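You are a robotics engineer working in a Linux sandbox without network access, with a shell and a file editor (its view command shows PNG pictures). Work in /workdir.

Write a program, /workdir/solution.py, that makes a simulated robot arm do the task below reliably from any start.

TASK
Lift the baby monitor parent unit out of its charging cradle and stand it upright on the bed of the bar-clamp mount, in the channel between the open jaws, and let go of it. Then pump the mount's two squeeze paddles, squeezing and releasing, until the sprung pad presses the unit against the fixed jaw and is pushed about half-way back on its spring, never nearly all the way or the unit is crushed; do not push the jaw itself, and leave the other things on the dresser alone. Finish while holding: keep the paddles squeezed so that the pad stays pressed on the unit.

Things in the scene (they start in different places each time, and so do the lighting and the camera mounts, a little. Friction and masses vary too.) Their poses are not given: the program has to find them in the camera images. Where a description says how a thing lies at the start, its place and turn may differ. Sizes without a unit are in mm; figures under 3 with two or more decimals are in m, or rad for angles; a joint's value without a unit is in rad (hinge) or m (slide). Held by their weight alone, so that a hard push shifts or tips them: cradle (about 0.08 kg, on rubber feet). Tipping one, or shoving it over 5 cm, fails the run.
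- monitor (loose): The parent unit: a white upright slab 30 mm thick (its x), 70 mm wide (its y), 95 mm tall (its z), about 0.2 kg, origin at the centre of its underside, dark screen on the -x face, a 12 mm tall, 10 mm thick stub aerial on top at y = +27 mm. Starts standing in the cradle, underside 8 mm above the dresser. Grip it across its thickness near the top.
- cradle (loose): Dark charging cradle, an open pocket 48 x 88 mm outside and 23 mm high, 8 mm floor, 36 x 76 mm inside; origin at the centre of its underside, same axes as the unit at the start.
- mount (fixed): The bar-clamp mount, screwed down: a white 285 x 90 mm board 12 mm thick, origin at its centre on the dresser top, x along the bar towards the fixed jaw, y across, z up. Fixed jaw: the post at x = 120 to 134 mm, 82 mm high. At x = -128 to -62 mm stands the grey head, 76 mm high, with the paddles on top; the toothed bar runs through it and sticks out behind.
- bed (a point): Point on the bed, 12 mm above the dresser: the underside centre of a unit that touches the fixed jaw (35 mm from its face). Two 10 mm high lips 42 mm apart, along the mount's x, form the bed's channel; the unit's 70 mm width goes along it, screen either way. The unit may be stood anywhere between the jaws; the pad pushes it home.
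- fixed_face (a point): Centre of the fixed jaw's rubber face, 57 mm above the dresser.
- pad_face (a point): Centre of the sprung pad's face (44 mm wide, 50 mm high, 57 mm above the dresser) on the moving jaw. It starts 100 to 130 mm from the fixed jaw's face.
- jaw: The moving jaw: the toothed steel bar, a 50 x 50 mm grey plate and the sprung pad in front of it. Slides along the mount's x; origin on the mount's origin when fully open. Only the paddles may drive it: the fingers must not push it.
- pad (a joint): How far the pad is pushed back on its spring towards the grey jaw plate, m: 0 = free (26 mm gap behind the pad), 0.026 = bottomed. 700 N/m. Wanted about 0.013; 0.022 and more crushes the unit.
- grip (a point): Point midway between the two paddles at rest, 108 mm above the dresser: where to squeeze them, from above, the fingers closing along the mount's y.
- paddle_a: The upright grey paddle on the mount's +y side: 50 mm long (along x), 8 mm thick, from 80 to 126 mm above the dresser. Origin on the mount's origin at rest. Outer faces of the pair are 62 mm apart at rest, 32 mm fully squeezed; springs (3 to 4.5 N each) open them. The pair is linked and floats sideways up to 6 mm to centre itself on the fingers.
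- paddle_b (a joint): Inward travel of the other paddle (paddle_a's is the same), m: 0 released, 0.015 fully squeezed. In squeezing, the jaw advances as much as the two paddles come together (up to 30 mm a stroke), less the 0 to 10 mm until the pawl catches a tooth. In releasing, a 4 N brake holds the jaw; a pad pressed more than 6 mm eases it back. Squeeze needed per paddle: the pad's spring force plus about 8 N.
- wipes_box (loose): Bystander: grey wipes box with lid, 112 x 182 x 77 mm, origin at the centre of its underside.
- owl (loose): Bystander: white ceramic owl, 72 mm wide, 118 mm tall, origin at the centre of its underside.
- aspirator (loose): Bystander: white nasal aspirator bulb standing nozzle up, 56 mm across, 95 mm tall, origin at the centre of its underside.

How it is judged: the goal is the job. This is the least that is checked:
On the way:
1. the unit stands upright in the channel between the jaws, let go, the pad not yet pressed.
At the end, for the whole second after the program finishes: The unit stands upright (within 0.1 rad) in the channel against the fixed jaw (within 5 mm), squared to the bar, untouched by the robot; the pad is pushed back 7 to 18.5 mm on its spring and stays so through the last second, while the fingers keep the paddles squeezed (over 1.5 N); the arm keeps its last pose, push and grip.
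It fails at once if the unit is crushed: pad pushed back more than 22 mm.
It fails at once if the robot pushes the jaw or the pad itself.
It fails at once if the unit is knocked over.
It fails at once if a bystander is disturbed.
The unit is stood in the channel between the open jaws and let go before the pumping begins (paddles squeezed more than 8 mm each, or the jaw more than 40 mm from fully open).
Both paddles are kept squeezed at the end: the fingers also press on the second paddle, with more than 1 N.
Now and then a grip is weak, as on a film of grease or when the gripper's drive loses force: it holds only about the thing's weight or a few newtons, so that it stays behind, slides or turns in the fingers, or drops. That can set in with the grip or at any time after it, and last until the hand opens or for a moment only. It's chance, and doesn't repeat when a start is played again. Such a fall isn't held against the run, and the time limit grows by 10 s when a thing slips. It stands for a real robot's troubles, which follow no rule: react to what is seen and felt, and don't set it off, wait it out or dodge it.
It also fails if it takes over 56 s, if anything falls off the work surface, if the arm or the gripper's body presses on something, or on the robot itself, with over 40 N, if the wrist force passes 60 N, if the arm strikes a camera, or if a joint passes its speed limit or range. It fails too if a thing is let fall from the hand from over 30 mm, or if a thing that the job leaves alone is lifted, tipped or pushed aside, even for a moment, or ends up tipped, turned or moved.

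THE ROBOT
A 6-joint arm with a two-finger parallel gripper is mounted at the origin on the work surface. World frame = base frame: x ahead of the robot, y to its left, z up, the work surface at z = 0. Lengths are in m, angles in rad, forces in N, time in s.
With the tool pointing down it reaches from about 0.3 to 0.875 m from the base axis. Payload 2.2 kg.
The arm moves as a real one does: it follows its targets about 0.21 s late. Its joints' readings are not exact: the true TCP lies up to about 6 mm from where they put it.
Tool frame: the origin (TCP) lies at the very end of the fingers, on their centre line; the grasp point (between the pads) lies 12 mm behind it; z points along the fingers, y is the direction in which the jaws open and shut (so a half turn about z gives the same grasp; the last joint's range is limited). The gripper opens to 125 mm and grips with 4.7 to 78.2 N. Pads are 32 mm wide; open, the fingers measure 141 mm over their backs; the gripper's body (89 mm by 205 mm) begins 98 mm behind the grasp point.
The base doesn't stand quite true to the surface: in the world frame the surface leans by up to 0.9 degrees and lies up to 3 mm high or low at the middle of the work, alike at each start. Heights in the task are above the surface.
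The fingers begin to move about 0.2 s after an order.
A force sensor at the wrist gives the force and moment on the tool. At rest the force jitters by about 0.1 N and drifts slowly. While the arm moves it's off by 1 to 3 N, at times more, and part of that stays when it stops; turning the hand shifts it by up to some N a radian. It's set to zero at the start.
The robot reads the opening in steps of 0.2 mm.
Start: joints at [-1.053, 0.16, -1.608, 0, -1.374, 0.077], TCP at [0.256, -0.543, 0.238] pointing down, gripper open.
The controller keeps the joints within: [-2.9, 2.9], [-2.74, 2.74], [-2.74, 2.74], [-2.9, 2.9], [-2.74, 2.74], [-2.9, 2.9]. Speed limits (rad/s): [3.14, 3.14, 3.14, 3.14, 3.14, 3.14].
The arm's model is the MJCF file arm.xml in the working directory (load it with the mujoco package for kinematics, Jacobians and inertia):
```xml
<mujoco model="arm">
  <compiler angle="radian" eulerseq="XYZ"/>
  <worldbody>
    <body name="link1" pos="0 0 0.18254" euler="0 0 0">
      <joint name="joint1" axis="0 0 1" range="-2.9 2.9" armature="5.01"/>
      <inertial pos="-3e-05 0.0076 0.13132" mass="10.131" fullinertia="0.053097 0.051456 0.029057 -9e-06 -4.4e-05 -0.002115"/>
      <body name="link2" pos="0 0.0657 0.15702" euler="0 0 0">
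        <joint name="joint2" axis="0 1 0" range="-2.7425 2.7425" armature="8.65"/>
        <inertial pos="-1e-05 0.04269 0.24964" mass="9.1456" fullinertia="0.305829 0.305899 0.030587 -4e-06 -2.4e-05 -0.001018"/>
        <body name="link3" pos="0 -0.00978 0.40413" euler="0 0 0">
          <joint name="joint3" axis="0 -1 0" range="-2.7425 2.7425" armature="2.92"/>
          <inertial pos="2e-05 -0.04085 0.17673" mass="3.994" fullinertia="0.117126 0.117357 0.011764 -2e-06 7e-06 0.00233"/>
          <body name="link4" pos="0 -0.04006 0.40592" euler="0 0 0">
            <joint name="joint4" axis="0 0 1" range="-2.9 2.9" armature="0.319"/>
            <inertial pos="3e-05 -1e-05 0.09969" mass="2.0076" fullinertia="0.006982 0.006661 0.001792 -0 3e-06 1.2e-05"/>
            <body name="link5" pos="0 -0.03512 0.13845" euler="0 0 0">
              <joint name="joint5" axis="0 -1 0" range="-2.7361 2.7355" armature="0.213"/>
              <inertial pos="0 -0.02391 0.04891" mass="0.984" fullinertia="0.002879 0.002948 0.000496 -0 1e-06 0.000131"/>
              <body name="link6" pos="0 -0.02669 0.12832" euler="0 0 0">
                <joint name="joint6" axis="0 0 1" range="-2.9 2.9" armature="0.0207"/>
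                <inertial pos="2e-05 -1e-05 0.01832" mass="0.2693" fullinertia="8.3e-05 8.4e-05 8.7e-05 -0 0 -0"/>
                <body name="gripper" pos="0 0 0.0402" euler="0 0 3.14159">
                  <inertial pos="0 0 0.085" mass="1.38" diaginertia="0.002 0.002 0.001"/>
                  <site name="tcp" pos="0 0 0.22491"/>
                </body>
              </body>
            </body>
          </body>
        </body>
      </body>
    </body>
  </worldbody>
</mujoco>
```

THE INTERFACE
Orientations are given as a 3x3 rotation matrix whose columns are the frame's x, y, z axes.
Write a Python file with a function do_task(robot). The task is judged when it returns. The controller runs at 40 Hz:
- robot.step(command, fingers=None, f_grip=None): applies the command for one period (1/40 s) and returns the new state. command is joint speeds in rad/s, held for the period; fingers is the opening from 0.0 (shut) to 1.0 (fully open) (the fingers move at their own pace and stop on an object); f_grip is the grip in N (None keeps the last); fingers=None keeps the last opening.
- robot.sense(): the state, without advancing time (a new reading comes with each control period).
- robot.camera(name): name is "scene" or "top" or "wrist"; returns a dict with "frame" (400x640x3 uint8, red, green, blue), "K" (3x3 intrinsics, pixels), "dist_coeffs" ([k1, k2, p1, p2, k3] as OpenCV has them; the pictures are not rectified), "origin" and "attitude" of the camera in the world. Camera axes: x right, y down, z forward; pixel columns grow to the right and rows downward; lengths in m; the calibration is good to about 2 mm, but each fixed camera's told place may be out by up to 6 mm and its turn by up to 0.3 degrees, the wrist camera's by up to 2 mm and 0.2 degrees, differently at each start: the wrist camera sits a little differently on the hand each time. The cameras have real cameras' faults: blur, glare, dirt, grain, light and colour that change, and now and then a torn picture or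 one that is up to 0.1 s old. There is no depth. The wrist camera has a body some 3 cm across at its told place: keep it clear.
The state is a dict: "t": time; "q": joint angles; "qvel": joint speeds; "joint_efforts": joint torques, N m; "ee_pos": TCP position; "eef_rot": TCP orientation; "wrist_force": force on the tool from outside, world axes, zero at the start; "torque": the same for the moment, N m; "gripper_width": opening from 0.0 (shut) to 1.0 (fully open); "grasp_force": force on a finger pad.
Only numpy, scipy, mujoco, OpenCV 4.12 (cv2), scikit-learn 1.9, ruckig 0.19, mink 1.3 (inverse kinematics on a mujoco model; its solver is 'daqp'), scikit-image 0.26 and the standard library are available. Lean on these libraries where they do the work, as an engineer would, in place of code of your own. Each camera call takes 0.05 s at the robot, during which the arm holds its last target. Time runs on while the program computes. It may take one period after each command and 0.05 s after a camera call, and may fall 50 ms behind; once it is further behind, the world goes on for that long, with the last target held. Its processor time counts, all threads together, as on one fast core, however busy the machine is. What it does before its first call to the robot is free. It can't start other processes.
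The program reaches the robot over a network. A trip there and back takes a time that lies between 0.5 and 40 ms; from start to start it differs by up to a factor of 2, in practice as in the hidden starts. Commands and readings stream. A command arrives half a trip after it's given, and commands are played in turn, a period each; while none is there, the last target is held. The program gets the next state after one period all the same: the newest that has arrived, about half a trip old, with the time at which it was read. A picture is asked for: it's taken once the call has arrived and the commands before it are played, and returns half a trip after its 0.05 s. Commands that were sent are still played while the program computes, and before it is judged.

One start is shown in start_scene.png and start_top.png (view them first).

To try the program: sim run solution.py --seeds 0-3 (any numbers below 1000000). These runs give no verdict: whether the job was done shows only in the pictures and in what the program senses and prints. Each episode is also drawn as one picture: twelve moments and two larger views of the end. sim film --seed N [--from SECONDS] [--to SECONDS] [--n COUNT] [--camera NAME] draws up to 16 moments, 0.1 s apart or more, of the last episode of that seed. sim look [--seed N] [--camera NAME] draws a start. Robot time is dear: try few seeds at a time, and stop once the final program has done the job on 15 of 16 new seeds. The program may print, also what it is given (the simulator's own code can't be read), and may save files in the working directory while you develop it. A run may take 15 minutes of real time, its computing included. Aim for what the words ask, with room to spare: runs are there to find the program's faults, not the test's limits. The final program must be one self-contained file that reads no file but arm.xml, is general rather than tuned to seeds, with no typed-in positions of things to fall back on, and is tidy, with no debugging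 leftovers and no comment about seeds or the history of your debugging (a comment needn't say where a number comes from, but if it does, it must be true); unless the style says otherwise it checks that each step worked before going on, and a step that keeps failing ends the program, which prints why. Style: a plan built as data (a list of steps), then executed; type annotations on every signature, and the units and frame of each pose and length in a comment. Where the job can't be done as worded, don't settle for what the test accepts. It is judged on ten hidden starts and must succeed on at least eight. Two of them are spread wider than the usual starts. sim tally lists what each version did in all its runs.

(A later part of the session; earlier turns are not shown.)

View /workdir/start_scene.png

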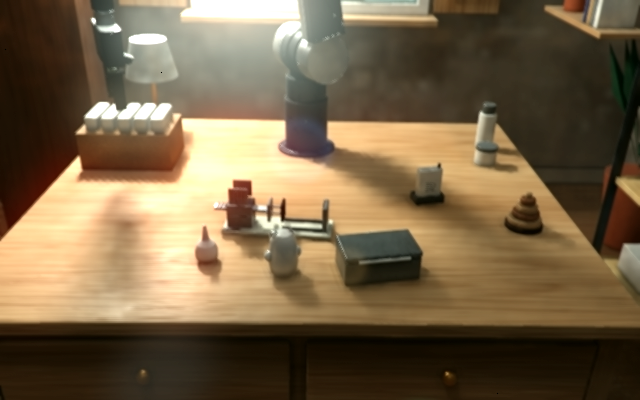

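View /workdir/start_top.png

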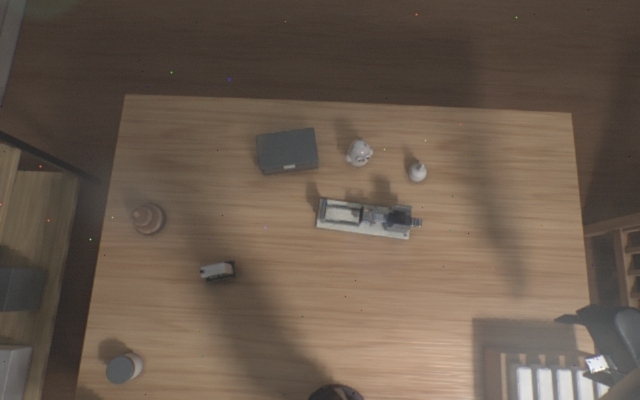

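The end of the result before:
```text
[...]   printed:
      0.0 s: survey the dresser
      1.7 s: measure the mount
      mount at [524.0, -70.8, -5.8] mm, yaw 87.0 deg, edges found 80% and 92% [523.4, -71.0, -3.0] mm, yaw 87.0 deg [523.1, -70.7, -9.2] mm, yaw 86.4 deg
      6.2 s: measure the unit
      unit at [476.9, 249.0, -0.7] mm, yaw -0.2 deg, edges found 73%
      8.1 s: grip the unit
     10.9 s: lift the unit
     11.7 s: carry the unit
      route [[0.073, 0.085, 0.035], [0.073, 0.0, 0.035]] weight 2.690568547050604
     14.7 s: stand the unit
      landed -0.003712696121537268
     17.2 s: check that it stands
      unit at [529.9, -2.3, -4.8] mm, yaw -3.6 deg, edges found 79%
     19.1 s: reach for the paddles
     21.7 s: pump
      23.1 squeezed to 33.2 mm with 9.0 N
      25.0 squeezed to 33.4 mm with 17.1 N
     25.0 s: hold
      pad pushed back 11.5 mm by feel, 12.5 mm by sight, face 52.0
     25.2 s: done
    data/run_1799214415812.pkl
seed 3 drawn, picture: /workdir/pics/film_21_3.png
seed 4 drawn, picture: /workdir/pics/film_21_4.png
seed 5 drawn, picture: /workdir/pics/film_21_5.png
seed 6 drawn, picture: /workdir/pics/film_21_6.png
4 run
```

```bash
cd /workdir; python show.py data/run_1799214422696.pkl 8
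```

View /workdir/m.png

View /workdir/m2.png

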